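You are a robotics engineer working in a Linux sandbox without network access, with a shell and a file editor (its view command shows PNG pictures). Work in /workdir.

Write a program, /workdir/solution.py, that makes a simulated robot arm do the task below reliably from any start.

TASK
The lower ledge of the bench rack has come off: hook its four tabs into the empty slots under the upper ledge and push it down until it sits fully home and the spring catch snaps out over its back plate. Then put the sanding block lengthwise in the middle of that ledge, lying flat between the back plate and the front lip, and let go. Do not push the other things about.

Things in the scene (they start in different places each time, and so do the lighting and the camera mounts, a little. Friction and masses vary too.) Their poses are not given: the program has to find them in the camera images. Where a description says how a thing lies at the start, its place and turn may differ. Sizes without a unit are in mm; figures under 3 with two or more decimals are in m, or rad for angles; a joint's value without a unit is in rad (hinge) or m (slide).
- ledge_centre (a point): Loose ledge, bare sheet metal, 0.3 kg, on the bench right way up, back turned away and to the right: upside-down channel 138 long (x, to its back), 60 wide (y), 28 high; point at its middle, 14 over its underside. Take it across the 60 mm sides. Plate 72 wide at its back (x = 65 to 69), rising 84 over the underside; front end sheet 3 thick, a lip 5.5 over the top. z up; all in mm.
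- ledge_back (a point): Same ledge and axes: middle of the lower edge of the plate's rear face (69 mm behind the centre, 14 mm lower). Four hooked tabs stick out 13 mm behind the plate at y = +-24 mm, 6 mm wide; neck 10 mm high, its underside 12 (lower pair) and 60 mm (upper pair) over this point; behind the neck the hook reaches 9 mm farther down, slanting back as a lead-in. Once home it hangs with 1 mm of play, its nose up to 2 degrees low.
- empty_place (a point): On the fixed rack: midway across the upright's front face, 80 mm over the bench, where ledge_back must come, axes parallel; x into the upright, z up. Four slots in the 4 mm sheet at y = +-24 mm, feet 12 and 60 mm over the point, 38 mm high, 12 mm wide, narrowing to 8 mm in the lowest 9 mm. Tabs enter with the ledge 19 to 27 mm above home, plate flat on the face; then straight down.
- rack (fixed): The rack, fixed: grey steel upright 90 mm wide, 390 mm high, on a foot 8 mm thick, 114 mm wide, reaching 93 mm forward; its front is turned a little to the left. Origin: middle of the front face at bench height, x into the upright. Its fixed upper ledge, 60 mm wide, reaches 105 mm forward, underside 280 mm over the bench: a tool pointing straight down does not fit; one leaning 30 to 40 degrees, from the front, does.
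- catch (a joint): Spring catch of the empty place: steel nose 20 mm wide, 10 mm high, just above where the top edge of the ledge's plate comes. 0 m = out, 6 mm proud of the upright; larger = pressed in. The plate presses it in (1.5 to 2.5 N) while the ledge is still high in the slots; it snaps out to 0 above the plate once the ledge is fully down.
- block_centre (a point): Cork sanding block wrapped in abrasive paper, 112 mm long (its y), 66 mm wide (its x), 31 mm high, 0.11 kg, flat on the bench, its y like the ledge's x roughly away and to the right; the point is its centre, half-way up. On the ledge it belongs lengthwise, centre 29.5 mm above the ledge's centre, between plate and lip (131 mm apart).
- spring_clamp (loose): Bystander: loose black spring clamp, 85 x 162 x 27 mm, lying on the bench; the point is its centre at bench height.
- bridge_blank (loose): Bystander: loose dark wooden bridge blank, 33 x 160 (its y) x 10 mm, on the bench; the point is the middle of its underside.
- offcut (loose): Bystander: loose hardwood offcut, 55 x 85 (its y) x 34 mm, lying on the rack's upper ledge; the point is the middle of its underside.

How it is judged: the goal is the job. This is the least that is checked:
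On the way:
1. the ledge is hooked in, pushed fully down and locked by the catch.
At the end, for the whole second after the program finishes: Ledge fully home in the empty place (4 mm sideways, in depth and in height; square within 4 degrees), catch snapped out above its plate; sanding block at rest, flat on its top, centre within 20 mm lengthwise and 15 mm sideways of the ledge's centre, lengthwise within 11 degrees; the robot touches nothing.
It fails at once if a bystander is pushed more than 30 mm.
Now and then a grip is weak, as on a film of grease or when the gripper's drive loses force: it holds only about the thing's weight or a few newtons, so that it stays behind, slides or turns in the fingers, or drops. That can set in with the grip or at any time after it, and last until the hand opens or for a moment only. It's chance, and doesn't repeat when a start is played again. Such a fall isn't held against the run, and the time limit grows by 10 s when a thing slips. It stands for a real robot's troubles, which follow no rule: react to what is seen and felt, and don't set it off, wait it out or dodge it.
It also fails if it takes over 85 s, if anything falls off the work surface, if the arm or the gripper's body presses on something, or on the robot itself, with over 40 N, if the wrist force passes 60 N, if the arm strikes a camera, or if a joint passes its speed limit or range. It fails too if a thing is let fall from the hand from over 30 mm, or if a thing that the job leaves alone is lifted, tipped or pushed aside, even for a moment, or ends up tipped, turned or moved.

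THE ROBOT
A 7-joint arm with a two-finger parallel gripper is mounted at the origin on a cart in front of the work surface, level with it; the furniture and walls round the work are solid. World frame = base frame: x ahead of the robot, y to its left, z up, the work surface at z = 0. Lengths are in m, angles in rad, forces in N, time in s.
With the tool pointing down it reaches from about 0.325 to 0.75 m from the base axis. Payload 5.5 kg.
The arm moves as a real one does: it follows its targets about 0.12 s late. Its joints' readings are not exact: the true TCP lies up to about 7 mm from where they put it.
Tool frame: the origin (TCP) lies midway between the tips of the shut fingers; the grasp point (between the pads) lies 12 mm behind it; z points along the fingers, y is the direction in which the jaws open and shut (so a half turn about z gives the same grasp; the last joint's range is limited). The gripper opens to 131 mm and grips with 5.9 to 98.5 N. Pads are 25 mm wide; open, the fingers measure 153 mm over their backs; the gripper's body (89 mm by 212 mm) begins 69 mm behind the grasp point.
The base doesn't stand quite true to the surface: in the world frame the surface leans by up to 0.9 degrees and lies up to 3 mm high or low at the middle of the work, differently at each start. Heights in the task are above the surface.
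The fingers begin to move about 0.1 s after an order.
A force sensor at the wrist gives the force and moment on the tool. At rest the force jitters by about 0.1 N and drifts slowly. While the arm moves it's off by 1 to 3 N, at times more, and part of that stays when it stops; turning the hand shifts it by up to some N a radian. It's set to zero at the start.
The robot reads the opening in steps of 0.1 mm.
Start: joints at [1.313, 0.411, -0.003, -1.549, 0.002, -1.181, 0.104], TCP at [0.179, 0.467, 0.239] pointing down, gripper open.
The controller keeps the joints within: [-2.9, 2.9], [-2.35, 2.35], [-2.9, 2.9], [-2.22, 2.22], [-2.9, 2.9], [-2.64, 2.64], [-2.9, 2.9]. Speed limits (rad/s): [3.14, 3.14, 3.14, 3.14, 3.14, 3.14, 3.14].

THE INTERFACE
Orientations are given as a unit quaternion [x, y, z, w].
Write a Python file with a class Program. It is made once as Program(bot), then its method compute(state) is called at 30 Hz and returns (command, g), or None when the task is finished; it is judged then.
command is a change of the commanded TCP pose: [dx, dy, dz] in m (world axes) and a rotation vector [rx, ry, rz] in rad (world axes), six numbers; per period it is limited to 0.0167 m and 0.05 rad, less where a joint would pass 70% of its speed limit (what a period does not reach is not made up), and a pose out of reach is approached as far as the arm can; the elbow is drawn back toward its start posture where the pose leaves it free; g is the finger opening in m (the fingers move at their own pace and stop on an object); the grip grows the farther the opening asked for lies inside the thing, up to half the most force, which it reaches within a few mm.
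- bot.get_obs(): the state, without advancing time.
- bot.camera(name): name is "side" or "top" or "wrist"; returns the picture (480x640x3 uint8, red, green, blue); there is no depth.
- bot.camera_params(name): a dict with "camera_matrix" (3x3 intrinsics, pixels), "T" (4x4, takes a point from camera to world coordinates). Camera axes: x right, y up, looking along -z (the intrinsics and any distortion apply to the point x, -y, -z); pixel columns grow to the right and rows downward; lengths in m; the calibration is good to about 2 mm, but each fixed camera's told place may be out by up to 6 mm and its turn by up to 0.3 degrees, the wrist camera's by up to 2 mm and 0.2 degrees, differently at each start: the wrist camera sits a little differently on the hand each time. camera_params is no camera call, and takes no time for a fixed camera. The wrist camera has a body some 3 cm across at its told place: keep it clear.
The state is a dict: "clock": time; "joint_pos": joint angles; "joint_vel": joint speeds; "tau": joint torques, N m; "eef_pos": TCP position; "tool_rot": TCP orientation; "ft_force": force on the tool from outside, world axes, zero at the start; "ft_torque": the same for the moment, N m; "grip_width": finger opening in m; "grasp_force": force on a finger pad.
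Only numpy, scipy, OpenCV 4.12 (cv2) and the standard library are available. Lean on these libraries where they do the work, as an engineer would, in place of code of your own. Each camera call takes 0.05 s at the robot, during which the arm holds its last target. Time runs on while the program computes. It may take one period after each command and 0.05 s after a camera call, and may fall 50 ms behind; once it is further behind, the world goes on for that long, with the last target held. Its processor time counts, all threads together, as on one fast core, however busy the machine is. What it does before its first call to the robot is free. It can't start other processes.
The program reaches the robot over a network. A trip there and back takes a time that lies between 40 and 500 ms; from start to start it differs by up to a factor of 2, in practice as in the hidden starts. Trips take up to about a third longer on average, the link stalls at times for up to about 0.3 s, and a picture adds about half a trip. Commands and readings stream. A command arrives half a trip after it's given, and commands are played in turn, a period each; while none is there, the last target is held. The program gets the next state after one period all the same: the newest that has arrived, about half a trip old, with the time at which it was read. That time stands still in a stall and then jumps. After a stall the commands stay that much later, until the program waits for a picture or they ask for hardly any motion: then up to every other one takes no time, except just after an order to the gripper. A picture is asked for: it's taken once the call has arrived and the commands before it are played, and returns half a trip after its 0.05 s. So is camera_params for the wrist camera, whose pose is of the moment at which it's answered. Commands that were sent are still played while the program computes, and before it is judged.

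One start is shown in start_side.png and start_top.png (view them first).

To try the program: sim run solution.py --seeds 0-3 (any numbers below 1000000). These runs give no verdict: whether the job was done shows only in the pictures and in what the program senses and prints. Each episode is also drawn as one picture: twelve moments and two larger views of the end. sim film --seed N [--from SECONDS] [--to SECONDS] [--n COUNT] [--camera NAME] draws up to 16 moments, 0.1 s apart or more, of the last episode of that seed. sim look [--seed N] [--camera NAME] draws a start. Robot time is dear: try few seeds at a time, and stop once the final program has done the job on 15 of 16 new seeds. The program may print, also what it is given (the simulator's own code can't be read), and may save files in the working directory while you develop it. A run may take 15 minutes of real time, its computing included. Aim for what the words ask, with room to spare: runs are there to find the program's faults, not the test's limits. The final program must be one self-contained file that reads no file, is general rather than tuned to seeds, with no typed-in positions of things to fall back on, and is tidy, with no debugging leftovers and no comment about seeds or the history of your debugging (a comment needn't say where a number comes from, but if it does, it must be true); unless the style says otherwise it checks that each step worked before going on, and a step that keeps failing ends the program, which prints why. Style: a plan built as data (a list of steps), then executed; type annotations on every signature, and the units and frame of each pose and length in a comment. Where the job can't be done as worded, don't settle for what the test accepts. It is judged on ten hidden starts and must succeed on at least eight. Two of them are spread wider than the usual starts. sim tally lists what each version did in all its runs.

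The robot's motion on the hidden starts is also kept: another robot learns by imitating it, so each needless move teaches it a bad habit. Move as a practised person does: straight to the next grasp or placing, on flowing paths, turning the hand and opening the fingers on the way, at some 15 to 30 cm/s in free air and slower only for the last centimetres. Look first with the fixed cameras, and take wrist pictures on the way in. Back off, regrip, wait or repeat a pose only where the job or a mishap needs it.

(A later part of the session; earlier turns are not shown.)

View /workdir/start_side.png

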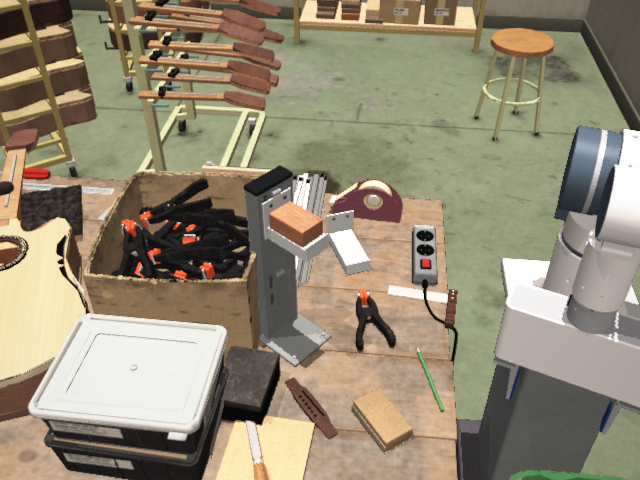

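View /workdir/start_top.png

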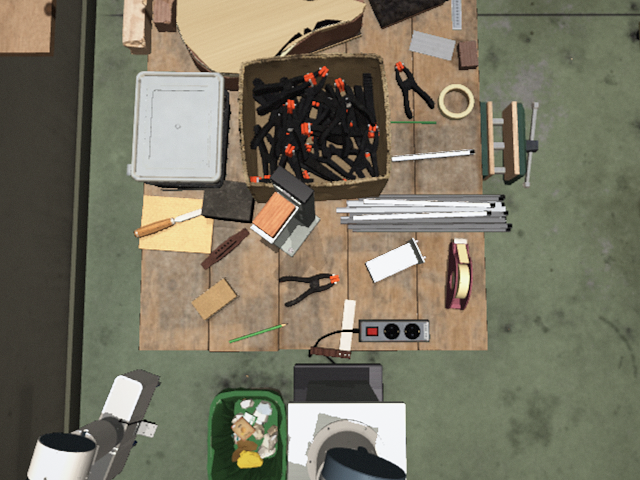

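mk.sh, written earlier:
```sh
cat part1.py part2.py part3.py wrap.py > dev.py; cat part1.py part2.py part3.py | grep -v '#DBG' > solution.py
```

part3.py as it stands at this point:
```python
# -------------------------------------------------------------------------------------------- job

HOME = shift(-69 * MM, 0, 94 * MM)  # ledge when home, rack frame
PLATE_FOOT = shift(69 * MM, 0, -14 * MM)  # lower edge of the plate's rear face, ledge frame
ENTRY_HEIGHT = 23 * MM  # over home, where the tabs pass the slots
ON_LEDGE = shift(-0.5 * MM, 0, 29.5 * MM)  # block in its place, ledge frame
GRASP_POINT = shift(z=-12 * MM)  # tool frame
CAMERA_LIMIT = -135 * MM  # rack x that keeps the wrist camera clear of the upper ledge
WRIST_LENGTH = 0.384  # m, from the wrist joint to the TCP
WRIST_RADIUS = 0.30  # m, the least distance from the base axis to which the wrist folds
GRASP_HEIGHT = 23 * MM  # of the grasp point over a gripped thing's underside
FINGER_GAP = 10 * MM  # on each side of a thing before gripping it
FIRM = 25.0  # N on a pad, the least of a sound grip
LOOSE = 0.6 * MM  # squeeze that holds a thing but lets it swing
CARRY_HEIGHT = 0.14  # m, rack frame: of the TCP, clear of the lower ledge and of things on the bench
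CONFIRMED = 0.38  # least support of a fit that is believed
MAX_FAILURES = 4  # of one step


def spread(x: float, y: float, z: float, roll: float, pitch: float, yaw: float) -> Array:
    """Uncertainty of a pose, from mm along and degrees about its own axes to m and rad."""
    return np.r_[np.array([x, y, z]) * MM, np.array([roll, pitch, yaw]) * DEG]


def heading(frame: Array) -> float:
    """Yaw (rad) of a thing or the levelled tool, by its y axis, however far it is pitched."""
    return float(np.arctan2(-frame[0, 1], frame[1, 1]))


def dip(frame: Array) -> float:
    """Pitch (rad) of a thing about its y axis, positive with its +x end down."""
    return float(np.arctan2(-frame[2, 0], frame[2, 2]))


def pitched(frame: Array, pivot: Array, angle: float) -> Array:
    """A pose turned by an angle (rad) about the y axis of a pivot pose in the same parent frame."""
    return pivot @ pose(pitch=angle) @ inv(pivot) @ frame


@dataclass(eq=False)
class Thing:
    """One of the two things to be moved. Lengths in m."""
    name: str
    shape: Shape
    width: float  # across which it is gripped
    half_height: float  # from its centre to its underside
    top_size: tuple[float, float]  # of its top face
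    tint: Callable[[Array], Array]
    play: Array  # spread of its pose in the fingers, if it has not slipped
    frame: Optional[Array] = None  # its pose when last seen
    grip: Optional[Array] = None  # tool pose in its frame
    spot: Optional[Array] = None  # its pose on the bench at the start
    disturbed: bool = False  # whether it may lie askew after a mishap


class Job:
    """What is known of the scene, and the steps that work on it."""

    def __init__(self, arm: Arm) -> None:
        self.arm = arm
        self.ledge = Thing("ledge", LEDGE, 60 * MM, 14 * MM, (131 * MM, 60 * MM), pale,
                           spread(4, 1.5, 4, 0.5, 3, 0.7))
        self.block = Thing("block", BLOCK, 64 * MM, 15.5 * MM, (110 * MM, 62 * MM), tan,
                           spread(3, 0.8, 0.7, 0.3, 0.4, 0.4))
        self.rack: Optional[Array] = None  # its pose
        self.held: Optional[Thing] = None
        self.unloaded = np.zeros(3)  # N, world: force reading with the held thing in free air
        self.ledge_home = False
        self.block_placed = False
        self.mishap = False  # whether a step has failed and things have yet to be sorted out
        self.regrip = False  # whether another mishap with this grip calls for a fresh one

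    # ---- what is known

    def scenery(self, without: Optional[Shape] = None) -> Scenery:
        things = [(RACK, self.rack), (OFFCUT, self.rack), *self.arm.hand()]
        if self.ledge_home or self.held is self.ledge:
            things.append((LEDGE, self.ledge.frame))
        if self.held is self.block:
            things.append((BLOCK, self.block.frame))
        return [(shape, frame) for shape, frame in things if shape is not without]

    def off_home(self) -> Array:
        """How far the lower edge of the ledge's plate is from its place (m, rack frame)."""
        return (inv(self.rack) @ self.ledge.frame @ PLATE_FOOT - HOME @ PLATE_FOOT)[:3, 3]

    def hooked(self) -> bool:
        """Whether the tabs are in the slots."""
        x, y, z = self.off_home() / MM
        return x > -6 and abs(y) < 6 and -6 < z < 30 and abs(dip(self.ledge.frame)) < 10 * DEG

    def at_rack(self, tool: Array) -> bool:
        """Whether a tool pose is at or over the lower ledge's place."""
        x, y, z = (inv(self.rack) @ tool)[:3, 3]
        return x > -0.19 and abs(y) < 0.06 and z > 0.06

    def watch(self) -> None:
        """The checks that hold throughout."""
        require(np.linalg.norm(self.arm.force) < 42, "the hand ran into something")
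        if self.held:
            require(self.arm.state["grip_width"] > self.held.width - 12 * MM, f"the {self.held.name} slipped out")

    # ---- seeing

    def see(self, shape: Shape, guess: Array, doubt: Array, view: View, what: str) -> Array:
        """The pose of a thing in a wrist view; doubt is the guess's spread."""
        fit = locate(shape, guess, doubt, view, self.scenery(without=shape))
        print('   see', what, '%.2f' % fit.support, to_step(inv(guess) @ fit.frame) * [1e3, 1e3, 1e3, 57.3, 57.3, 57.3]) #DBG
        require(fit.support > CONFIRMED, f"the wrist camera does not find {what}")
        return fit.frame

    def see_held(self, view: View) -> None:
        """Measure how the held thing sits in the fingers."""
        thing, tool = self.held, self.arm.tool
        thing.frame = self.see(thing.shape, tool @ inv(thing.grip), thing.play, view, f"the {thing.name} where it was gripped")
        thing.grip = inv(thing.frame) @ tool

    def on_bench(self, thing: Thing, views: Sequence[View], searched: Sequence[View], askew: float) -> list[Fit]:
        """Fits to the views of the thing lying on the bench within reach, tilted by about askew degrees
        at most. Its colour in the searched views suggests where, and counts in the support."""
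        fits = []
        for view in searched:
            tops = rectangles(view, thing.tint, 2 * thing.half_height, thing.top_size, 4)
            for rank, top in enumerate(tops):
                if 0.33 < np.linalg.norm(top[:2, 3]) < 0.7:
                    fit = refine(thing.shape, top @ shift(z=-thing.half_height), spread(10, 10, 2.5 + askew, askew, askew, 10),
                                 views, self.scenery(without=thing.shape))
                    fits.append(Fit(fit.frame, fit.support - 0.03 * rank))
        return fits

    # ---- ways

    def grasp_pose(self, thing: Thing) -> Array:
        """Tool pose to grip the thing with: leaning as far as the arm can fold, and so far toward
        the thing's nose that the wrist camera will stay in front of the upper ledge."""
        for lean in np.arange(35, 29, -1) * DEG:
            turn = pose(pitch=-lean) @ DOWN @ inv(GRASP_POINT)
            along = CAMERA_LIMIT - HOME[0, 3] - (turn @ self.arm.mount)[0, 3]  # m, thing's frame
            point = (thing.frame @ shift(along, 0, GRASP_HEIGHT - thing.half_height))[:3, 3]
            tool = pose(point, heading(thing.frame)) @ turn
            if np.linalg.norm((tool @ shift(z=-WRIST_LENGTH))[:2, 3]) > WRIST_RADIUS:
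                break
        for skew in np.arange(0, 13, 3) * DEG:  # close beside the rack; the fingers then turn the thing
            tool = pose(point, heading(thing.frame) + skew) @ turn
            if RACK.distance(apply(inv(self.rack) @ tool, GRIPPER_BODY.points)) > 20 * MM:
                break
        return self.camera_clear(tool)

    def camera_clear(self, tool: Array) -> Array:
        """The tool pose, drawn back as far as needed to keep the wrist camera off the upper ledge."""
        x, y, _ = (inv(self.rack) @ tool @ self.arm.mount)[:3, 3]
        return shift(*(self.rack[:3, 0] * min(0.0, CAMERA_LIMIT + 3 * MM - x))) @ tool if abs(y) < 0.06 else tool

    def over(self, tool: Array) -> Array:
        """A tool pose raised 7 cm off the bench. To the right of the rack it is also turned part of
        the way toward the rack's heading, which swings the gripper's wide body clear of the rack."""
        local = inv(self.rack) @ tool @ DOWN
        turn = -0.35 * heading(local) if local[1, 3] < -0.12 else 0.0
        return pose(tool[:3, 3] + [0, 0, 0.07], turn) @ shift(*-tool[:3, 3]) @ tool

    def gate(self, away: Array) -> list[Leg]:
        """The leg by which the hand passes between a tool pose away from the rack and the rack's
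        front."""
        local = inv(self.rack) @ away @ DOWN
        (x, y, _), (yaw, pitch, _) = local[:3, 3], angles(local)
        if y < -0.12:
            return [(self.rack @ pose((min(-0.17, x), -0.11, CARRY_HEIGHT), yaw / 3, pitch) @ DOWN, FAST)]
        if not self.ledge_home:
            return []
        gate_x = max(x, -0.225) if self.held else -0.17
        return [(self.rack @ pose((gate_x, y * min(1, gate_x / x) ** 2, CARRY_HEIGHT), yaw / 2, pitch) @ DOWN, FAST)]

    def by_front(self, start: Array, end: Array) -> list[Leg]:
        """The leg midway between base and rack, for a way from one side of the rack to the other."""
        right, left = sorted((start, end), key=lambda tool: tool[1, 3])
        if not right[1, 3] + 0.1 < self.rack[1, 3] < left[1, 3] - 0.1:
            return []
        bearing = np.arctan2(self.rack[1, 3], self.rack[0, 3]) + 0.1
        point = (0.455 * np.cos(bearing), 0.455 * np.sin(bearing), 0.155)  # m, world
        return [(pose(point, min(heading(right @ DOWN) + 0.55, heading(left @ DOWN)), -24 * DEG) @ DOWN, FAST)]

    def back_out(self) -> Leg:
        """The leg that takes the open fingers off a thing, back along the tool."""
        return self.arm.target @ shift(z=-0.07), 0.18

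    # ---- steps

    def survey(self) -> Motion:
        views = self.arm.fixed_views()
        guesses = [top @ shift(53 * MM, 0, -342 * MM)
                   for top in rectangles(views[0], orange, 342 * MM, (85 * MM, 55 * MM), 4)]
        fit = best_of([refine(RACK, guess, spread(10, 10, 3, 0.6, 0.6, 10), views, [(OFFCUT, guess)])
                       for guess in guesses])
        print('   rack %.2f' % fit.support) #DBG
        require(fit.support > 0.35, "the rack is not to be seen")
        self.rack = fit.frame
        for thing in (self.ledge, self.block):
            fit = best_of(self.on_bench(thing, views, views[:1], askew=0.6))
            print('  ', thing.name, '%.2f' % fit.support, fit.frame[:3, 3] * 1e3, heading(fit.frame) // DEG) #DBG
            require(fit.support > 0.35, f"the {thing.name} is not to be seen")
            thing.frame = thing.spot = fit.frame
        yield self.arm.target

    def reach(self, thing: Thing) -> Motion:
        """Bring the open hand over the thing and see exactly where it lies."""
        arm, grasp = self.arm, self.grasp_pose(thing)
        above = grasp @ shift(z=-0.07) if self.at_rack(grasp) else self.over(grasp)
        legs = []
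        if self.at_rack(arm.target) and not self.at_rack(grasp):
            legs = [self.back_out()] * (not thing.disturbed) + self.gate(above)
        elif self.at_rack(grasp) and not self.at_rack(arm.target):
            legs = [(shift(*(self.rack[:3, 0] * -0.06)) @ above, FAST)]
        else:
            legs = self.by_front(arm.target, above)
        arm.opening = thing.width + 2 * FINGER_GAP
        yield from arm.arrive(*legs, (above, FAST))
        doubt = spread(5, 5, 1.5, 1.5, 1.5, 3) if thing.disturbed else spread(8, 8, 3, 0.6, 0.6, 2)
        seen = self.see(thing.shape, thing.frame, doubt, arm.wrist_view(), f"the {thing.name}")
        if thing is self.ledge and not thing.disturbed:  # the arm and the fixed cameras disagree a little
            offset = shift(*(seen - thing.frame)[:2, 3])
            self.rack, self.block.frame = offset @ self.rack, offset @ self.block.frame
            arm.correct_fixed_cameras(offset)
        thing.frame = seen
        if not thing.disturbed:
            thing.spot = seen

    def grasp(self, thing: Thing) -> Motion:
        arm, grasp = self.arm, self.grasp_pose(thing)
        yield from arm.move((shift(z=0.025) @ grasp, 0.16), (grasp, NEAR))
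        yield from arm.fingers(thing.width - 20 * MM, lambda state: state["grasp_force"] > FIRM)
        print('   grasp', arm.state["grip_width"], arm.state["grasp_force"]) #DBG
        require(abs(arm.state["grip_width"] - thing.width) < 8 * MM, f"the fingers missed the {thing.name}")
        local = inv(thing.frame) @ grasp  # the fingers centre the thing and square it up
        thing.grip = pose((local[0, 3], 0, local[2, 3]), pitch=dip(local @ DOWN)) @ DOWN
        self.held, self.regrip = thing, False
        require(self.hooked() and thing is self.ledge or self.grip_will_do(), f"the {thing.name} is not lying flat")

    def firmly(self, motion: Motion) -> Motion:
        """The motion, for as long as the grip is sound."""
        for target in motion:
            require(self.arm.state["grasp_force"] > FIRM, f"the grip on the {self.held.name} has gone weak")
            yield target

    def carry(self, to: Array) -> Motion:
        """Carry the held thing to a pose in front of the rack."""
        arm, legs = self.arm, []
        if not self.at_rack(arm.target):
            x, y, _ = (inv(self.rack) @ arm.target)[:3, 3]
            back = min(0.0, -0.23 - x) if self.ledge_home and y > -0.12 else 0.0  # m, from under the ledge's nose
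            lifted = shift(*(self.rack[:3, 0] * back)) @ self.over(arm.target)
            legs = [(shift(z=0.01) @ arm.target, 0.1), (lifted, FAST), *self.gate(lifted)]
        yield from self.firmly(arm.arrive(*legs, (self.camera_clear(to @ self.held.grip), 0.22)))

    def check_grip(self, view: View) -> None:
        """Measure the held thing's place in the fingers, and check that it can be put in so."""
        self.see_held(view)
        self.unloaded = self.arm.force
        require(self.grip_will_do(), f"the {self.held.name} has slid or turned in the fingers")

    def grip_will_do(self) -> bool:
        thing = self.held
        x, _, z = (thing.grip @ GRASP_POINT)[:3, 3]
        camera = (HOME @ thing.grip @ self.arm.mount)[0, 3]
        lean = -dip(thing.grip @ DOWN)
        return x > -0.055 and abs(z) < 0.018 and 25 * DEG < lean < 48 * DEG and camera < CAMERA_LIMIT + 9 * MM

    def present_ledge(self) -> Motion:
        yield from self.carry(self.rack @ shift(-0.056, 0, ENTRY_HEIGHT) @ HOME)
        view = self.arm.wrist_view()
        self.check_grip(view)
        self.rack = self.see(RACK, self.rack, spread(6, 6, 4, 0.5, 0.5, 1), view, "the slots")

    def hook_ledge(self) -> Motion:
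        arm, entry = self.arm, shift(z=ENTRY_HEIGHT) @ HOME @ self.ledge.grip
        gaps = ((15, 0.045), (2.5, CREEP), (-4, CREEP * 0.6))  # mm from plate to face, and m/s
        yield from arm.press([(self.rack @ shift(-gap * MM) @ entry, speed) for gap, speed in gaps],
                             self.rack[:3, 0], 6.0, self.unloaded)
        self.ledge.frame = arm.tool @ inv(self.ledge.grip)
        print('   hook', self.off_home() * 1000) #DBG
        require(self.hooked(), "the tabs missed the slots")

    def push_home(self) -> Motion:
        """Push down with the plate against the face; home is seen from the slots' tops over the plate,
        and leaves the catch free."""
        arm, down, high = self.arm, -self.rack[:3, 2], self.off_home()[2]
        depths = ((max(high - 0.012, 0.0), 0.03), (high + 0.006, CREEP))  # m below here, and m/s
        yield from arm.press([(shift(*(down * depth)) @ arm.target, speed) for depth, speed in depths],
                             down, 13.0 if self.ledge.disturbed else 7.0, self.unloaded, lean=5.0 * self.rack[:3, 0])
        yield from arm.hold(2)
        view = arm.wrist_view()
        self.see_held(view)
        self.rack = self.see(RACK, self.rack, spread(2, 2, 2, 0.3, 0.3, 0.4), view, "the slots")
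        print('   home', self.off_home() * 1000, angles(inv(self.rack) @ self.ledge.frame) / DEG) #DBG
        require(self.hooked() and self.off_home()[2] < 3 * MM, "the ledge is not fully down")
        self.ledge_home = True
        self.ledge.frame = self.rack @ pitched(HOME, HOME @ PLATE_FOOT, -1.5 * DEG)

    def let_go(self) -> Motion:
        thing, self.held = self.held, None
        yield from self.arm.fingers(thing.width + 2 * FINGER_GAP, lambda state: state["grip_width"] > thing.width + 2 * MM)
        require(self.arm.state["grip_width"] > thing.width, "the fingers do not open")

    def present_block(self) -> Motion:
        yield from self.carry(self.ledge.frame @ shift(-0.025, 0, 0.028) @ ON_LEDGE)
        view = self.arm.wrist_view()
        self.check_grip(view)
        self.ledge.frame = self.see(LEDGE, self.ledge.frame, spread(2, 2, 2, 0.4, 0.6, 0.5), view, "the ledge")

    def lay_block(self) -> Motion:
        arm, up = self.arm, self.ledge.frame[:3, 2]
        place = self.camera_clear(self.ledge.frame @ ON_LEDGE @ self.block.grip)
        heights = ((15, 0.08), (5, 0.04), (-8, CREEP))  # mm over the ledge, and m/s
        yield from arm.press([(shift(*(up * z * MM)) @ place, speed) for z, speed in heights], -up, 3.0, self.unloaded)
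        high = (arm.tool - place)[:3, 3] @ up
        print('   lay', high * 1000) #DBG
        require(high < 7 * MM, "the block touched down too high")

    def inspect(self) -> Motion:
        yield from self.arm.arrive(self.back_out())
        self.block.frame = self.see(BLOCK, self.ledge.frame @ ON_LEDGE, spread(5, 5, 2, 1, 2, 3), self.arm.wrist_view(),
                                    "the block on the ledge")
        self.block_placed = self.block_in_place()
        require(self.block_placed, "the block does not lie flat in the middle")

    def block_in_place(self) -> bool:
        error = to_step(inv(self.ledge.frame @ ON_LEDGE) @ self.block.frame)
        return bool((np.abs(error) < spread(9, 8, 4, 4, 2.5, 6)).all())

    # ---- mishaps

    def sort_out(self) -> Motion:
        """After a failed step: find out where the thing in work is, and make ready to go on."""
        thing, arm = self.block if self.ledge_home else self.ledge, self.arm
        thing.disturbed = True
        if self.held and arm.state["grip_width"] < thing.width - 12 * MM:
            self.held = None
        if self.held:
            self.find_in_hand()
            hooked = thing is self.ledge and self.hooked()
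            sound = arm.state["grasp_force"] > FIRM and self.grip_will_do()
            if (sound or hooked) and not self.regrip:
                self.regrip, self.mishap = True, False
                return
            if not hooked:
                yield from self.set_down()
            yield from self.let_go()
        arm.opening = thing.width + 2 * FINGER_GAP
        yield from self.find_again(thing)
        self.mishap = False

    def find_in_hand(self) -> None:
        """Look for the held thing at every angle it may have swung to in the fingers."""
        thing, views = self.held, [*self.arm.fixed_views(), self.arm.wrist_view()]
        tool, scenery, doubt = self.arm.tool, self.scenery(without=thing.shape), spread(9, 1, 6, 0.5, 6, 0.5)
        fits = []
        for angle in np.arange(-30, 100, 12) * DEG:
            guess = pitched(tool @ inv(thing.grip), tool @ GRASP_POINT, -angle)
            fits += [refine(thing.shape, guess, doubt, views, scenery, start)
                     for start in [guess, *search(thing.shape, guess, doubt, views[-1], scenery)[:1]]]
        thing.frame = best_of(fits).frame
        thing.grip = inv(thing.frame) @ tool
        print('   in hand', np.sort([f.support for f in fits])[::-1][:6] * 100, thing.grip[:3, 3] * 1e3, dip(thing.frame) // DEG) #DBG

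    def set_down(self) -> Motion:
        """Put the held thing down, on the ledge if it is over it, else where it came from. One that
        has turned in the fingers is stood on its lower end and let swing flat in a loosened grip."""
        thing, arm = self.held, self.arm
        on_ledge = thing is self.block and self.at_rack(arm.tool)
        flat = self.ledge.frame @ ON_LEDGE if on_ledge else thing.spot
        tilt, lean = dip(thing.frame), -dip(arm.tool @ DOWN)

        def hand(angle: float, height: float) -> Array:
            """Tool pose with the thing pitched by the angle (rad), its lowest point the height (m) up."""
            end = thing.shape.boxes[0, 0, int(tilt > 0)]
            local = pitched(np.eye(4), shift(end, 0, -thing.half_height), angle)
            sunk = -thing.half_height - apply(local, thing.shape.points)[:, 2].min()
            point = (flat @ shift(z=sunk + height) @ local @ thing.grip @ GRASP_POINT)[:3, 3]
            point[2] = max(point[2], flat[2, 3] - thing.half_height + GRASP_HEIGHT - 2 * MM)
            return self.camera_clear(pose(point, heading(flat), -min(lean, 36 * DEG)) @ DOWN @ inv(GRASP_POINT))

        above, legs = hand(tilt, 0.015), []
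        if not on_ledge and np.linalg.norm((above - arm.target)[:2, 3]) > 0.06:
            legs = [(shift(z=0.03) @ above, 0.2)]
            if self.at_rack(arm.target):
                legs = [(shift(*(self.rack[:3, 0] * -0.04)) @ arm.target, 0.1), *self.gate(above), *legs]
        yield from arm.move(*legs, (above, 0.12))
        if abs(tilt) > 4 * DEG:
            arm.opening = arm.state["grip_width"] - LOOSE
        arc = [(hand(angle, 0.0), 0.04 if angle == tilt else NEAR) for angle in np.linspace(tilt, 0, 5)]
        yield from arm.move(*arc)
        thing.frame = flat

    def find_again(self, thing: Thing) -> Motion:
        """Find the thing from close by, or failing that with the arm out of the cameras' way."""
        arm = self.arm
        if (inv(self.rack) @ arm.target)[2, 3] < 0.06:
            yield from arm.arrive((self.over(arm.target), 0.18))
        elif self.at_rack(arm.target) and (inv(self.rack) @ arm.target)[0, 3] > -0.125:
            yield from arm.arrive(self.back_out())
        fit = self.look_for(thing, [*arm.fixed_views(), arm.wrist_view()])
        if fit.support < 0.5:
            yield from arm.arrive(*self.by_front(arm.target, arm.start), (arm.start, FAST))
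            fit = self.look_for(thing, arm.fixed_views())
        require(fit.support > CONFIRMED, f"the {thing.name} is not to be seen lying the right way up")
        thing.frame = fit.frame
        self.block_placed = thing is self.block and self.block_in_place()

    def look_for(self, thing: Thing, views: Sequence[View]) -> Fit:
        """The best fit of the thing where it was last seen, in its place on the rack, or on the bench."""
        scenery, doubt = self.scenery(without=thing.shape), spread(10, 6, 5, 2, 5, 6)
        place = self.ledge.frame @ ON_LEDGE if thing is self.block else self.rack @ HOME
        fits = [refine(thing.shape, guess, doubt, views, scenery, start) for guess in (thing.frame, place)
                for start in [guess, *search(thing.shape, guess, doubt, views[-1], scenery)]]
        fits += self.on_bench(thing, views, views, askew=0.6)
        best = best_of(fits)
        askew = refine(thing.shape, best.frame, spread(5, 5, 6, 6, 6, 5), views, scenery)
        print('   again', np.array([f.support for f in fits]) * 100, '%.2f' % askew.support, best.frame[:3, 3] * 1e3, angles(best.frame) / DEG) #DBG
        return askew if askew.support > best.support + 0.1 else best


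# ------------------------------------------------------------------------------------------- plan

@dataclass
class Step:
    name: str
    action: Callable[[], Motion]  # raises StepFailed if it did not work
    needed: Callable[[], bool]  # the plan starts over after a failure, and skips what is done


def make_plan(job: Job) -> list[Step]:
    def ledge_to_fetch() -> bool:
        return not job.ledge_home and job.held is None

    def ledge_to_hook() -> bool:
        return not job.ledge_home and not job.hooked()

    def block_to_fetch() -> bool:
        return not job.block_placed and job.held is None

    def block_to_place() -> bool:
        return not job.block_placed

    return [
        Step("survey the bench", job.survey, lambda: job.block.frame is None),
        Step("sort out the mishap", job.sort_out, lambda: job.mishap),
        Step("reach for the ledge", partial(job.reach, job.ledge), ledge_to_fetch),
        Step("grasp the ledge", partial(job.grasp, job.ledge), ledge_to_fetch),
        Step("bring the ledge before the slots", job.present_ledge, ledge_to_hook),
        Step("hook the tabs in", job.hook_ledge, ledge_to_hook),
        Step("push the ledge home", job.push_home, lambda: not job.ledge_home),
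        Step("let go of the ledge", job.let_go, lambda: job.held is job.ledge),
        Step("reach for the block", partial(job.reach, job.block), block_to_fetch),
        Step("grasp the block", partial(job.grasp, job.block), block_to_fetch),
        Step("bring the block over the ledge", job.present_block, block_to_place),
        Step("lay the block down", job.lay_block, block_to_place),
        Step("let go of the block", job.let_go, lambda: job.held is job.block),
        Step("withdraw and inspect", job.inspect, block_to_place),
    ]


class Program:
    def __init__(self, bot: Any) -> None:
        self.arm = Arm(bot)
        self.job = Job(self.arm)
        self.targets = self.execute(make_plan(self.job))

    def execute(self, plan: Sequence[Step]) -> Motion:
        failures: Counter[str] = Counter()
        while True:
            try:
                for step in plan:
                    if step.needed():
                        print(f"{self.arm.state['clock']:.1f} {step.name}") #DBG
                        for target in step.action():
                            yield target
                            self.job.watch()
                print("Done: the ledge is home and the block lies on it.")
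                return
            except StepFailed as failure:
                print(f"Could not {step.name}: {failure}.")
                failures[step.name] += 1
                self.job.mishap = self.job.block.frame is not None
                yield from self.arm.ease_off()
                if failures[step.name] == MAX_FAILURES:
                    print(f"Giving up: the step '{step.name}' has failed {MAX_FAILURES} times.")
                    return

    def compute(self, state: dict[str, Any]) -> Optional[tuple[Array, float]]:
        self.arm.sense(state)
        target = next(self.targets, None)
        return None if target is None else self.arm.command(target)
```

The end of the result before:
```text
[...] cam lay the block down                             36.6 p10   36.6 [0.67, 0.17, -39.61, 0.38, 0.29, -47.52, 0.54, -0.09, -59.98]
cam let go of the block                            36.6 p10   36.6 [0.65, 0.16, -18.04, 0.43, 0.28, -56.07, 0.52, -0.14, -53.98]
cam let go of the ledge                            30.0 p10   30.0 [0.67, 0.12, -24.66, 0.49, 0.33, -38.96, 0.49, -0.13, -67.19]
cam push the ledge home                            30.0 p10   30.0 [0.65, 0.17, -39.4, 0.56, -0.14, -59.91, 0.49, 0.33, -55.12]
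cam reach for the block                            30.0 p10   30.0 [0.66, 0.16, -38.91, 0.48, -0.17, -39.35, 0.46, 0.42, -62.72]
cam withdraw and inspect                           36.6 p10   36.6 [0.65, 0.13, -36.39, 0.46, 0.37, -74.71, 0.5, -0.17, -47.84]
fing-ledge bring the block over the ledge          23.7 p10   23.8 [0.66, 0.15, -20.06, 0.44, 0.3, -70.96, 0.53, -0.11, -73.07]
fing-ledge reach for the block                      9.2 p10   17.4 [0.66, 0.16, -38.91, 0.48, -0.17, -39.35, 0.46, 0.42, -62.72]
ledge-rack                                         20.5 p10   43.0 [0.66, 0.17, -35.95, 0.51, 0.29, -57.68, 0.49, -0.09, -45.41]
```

```bash
cd /workdir; cat > ed.py <<'E'
import re
class F:
    def __init__(s,n): s.n=n;s.s=open(n).read()
    def rep(s,a,b):
        assert a in s.s,a
        s.s=s.s.replace(a,b);open(s.n,'w').write(s.s)
    def fn(s,name,new):
        i=s.s.index('    def %s('%name);m=re.search(r'\n(    def |    # ----|\n# ---|    @)',s.s[i+5:]);s.s=s.s[:i]+new+s.s[i+5+m.start():];open(s.n,'w').write(s.s)
E
python3 - <<'E'
from ed import F
f=F('part3.py')
f.fn('grasp_pose','''    def room(self, tool: Array) -> float:
        """Margin (m) of a tool pose: the lesser of the gripper body's distance from the rack and of how
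        much farther the wrist could fold toward the base."""
        wrist = np.linalg.norm((tool @ shift(z=-WRIST_LENGTH))[:2, 3]) - WRIST_RADIUS
        return min(wrist, RACK.distance(apply(inv(self.rack) @ tool, GRIPPER_BODY.points)))

    def roomy(self, choices: Sequence[Array], wanted: float) -> Array:
        """The first of the tool poses that has the wanted margin (m), or else the one with the most."""
        return max(choices, key=lambda tool: min(self.room(tool), wanted))

    def grasp_pose(self, thing: Thing) -> Array:
        """Tool pose to grip the thing with, so far toward its nose that the wrist camera will stay in
        front of the upper ledge. Where room is short the hand is skewed: the fingers turn the thing."""
        choices = []
        for lean, skew in np.array(GRASPS) * DEG:
            turn = pose(pitch=-lean) @ DOWN @ inv(GRASP_POINT)
            along = CAMERA_LIMIT - HOME[0, 3] - (turn @ self.arm.mount)[0, 3]  # m, thing's frame
            point = (thing.frame @ shift(along, 0, GRASP_HEIGHT - thing.half_height))[:3, 3]
            choices.append(self.camera_clear(pose(point, heading(thing.frame) + skew) @ turn))
        return self.roomy(choices, 22 * MM)
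''')
f.fn('over','''    def over(self, tool: Array) -> Array:
        """A tool pose raised 7 cm off the bench, and turned where that gives it more room."""
        raised = tool[:3, 3] + [0, 0, 0.07]
        return self.roomy([pose(raised, turn * DEG) @ shift(*-tool[:3, 3]) @ tool
                           for turn in (0, 5, -5, 10, -10, 15, 20)], 45 * MM)
''')
f.rep("WRIST_RADIUS = 0.30 ","WRIST_RADIUS = 0.305 ")
f.rep("GRASP_HEIGHT = 23","GRASPS = ((35, 0), (35, 4), (35, -4), (35, 8), (33, -8), (35, 12), (31, -12))  # lean and skew of the hand, degrees\nGRASP_HEIGHT = 23")
f.rep("self.rack[0, 3]) + 0.1\n","self.rack[0, 3])\n");f.rep("np.sin(bearing), 0.155)","np.sin(bearing), CARRY_HEIGHT)")
f.rep("-0.11, CARRY_HEIGHT)","-0.11, height)");f.rep("** 2, CARRY_HEIGHT)","** 2, height)")
f.rep("        if y < -0.12:\n","        height = CARRY_HEIGHT + (0.015 if self.held is self.block else 0.0)\n        if y < -0.12:\n")
f.rep("max(x, -0.225) if self.held else -0.17","-0.225 if self.held else -0.17")
f.rep("CARRY_HEIGHT = 0.14 ","CARRY_HEIGHT = 0.137 ")
E
sh mk.sh; for i in 0 1 2; do (OMP_NUM_THREADS=1 python3 fake.py $i 80 | grep -E 'ikerr|qd|block-ledge|body-rack (reach|bring|grasp)|fing-ledge re' > /tmp/f$i) & done; wait; cat /tmp/f[012]
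```

```text
-qd                                                -1.8 p10   -1.5 [0.64, 0.14, -30.65, 0.52, -0.07, -69.42, 0.49, 0.41, -73.13]
block-ledge                                         4.9 p10   16.6 [0.64, 0.13, -35.64, 0.51, -0.05, -58.56, 0.5, 0.27, -73.49]
body-rack bring the block over the ledge           13.9 p10   25.6 [0.63, 0.12, -20.91, 0.45, 0.27, -48.91, 0.54, -0.1, -67.55]
body-rack bring the ledge before the slots         14.2 p10   24.2 [0.64, 0.12, -31.74, 0.54, -0.15, -74.02, 0.43, 0.3, -72.55]
body-rack grasp the block                          24.4 p10   58.8 [0.63, 0.12, -20.91, 0.45, 0.27, -48.91, 0.54, -0.1, -67.55]
body-rack grasp the ledge                          25.3 p10   60.0 [0.63, 0.12, -24.57, 0.55, -0.06, -56.62, 0.4, 0.3, -58.77]
body-rack reach for the block                      14.0 p10   26.7 [0.65, 0.16, -27.93, 0.49, 0.33, -63.63, 0.53, -0.06, -73.52]
body-rack reach for the ledge                      16.2 p10   38.6 [0.63, 0.16, -27.64, 0.48, -0.08, -75.39, 0.48, 0.35, -40.69]
fing-ledge reach for the block                     15.1 p10   17.0 [0.66, 0.13, -41.98, 0.48, -0.07, -41.32, 0.46, 0.39, -55.34]
-qd                                                -2.1 p10   -1.4 [0.67, 0.12, -21.46, 0.51, 0.42, -72.82, 0.51, -0.14, -62.96]
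block-ledge                                        10.9 p10   17.4 [0.65, 0.17, -39.4, 0.56, -0.14, -59.91, 0.49, 0.33, -55.12]
body-rack bring the block over the ledge           15.3 p10   23.5 [0.63, 0.14, -31.59, 0.38, 0.31, -46.33, 0.55, -0.12, -65.93]
body-rack bring the ledge before the slots         10.1 p10   23.3 [0.63, 0.13, -36.62, 0.54, -0.13, -72.69, 0.43, 0.32, -48.75]
body-rack grasp the block                          26.2 p10   68.8 [0.63, 0.14, -40.7, 0.48, 0.39, -41.22, 0.53, -0.1, -74.78]
body-rack grasp the ledge                          25.6 p10   60.5 [0.63, 0.13, -18.21, 0.54, -0.06, -74.12, 0.47, 0.34, -60.18]
body-rack reach for the block                      16.8 p10   24.1 [0.63, 0.14, -31.59, 0.38, 0.31, -46.33, 0.55, -0.12, -65.93]
body-rack reach for the ledge                      12.2 p10   32.1 [0.63, 0.13, -18.21, 0.54, -0.06, -74.12, 0.47, 0.34, -60.18]
fing-ledge reach for the block                      8.3 p10   17.0 [0.64, 0.16, -42.12, 0.48, -0.17, -43.0, 0.42, 0.32, -45.85]
-qd                                                -1.7 p10   -1.4 [0.65, 0.12, -22.71, 0.51, 0.28, -59.42, 0.5, -0.14, -49.69]
block-ledge                                         3.1 p10   16.1 [0.66, 0.17, -40.21, 0.49, -0.17, -44.49, 0.51, 0.27, -46.01]
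body-rack bring the block over the ledge           11.6 p10   28.2 [0.65, 0.13, -20.66, 0.44, 0.34, -49.04, 0.5, -0.05, -71.85]
body-rack bring the ledge before the slots         21.0 p10   33.8 [0.64, 0.14, -41.24, 0.5, -0.08, -71.98, 0.44, 0.3, -69.71]
body-rack grasp the block                          35.1 p10   80.1 [0.65, 0.12, -39.34, 0.41, 0.37, -64.69, 0.52, -0.05, -64.84]
body-rack reach for the block                      10.7 p10   29.9 [0.65, 0.13, -20.66, 0.44, 0.34, -49.04, 0.5, -0.05, -71.85]
body-rack reach for the ledge                      16.6 p10   34.7 [0.63, 0.15, -26.08, 0.49, -0.1, -70.57, 0.42, 0.33, -52.46]
fing-ledge reach for the block                     11.4 p10   17.2 [0.66, 0.16, -42.0, 0.48, -0.06, -41.97, 0.4, 0.42, -60.55]
```

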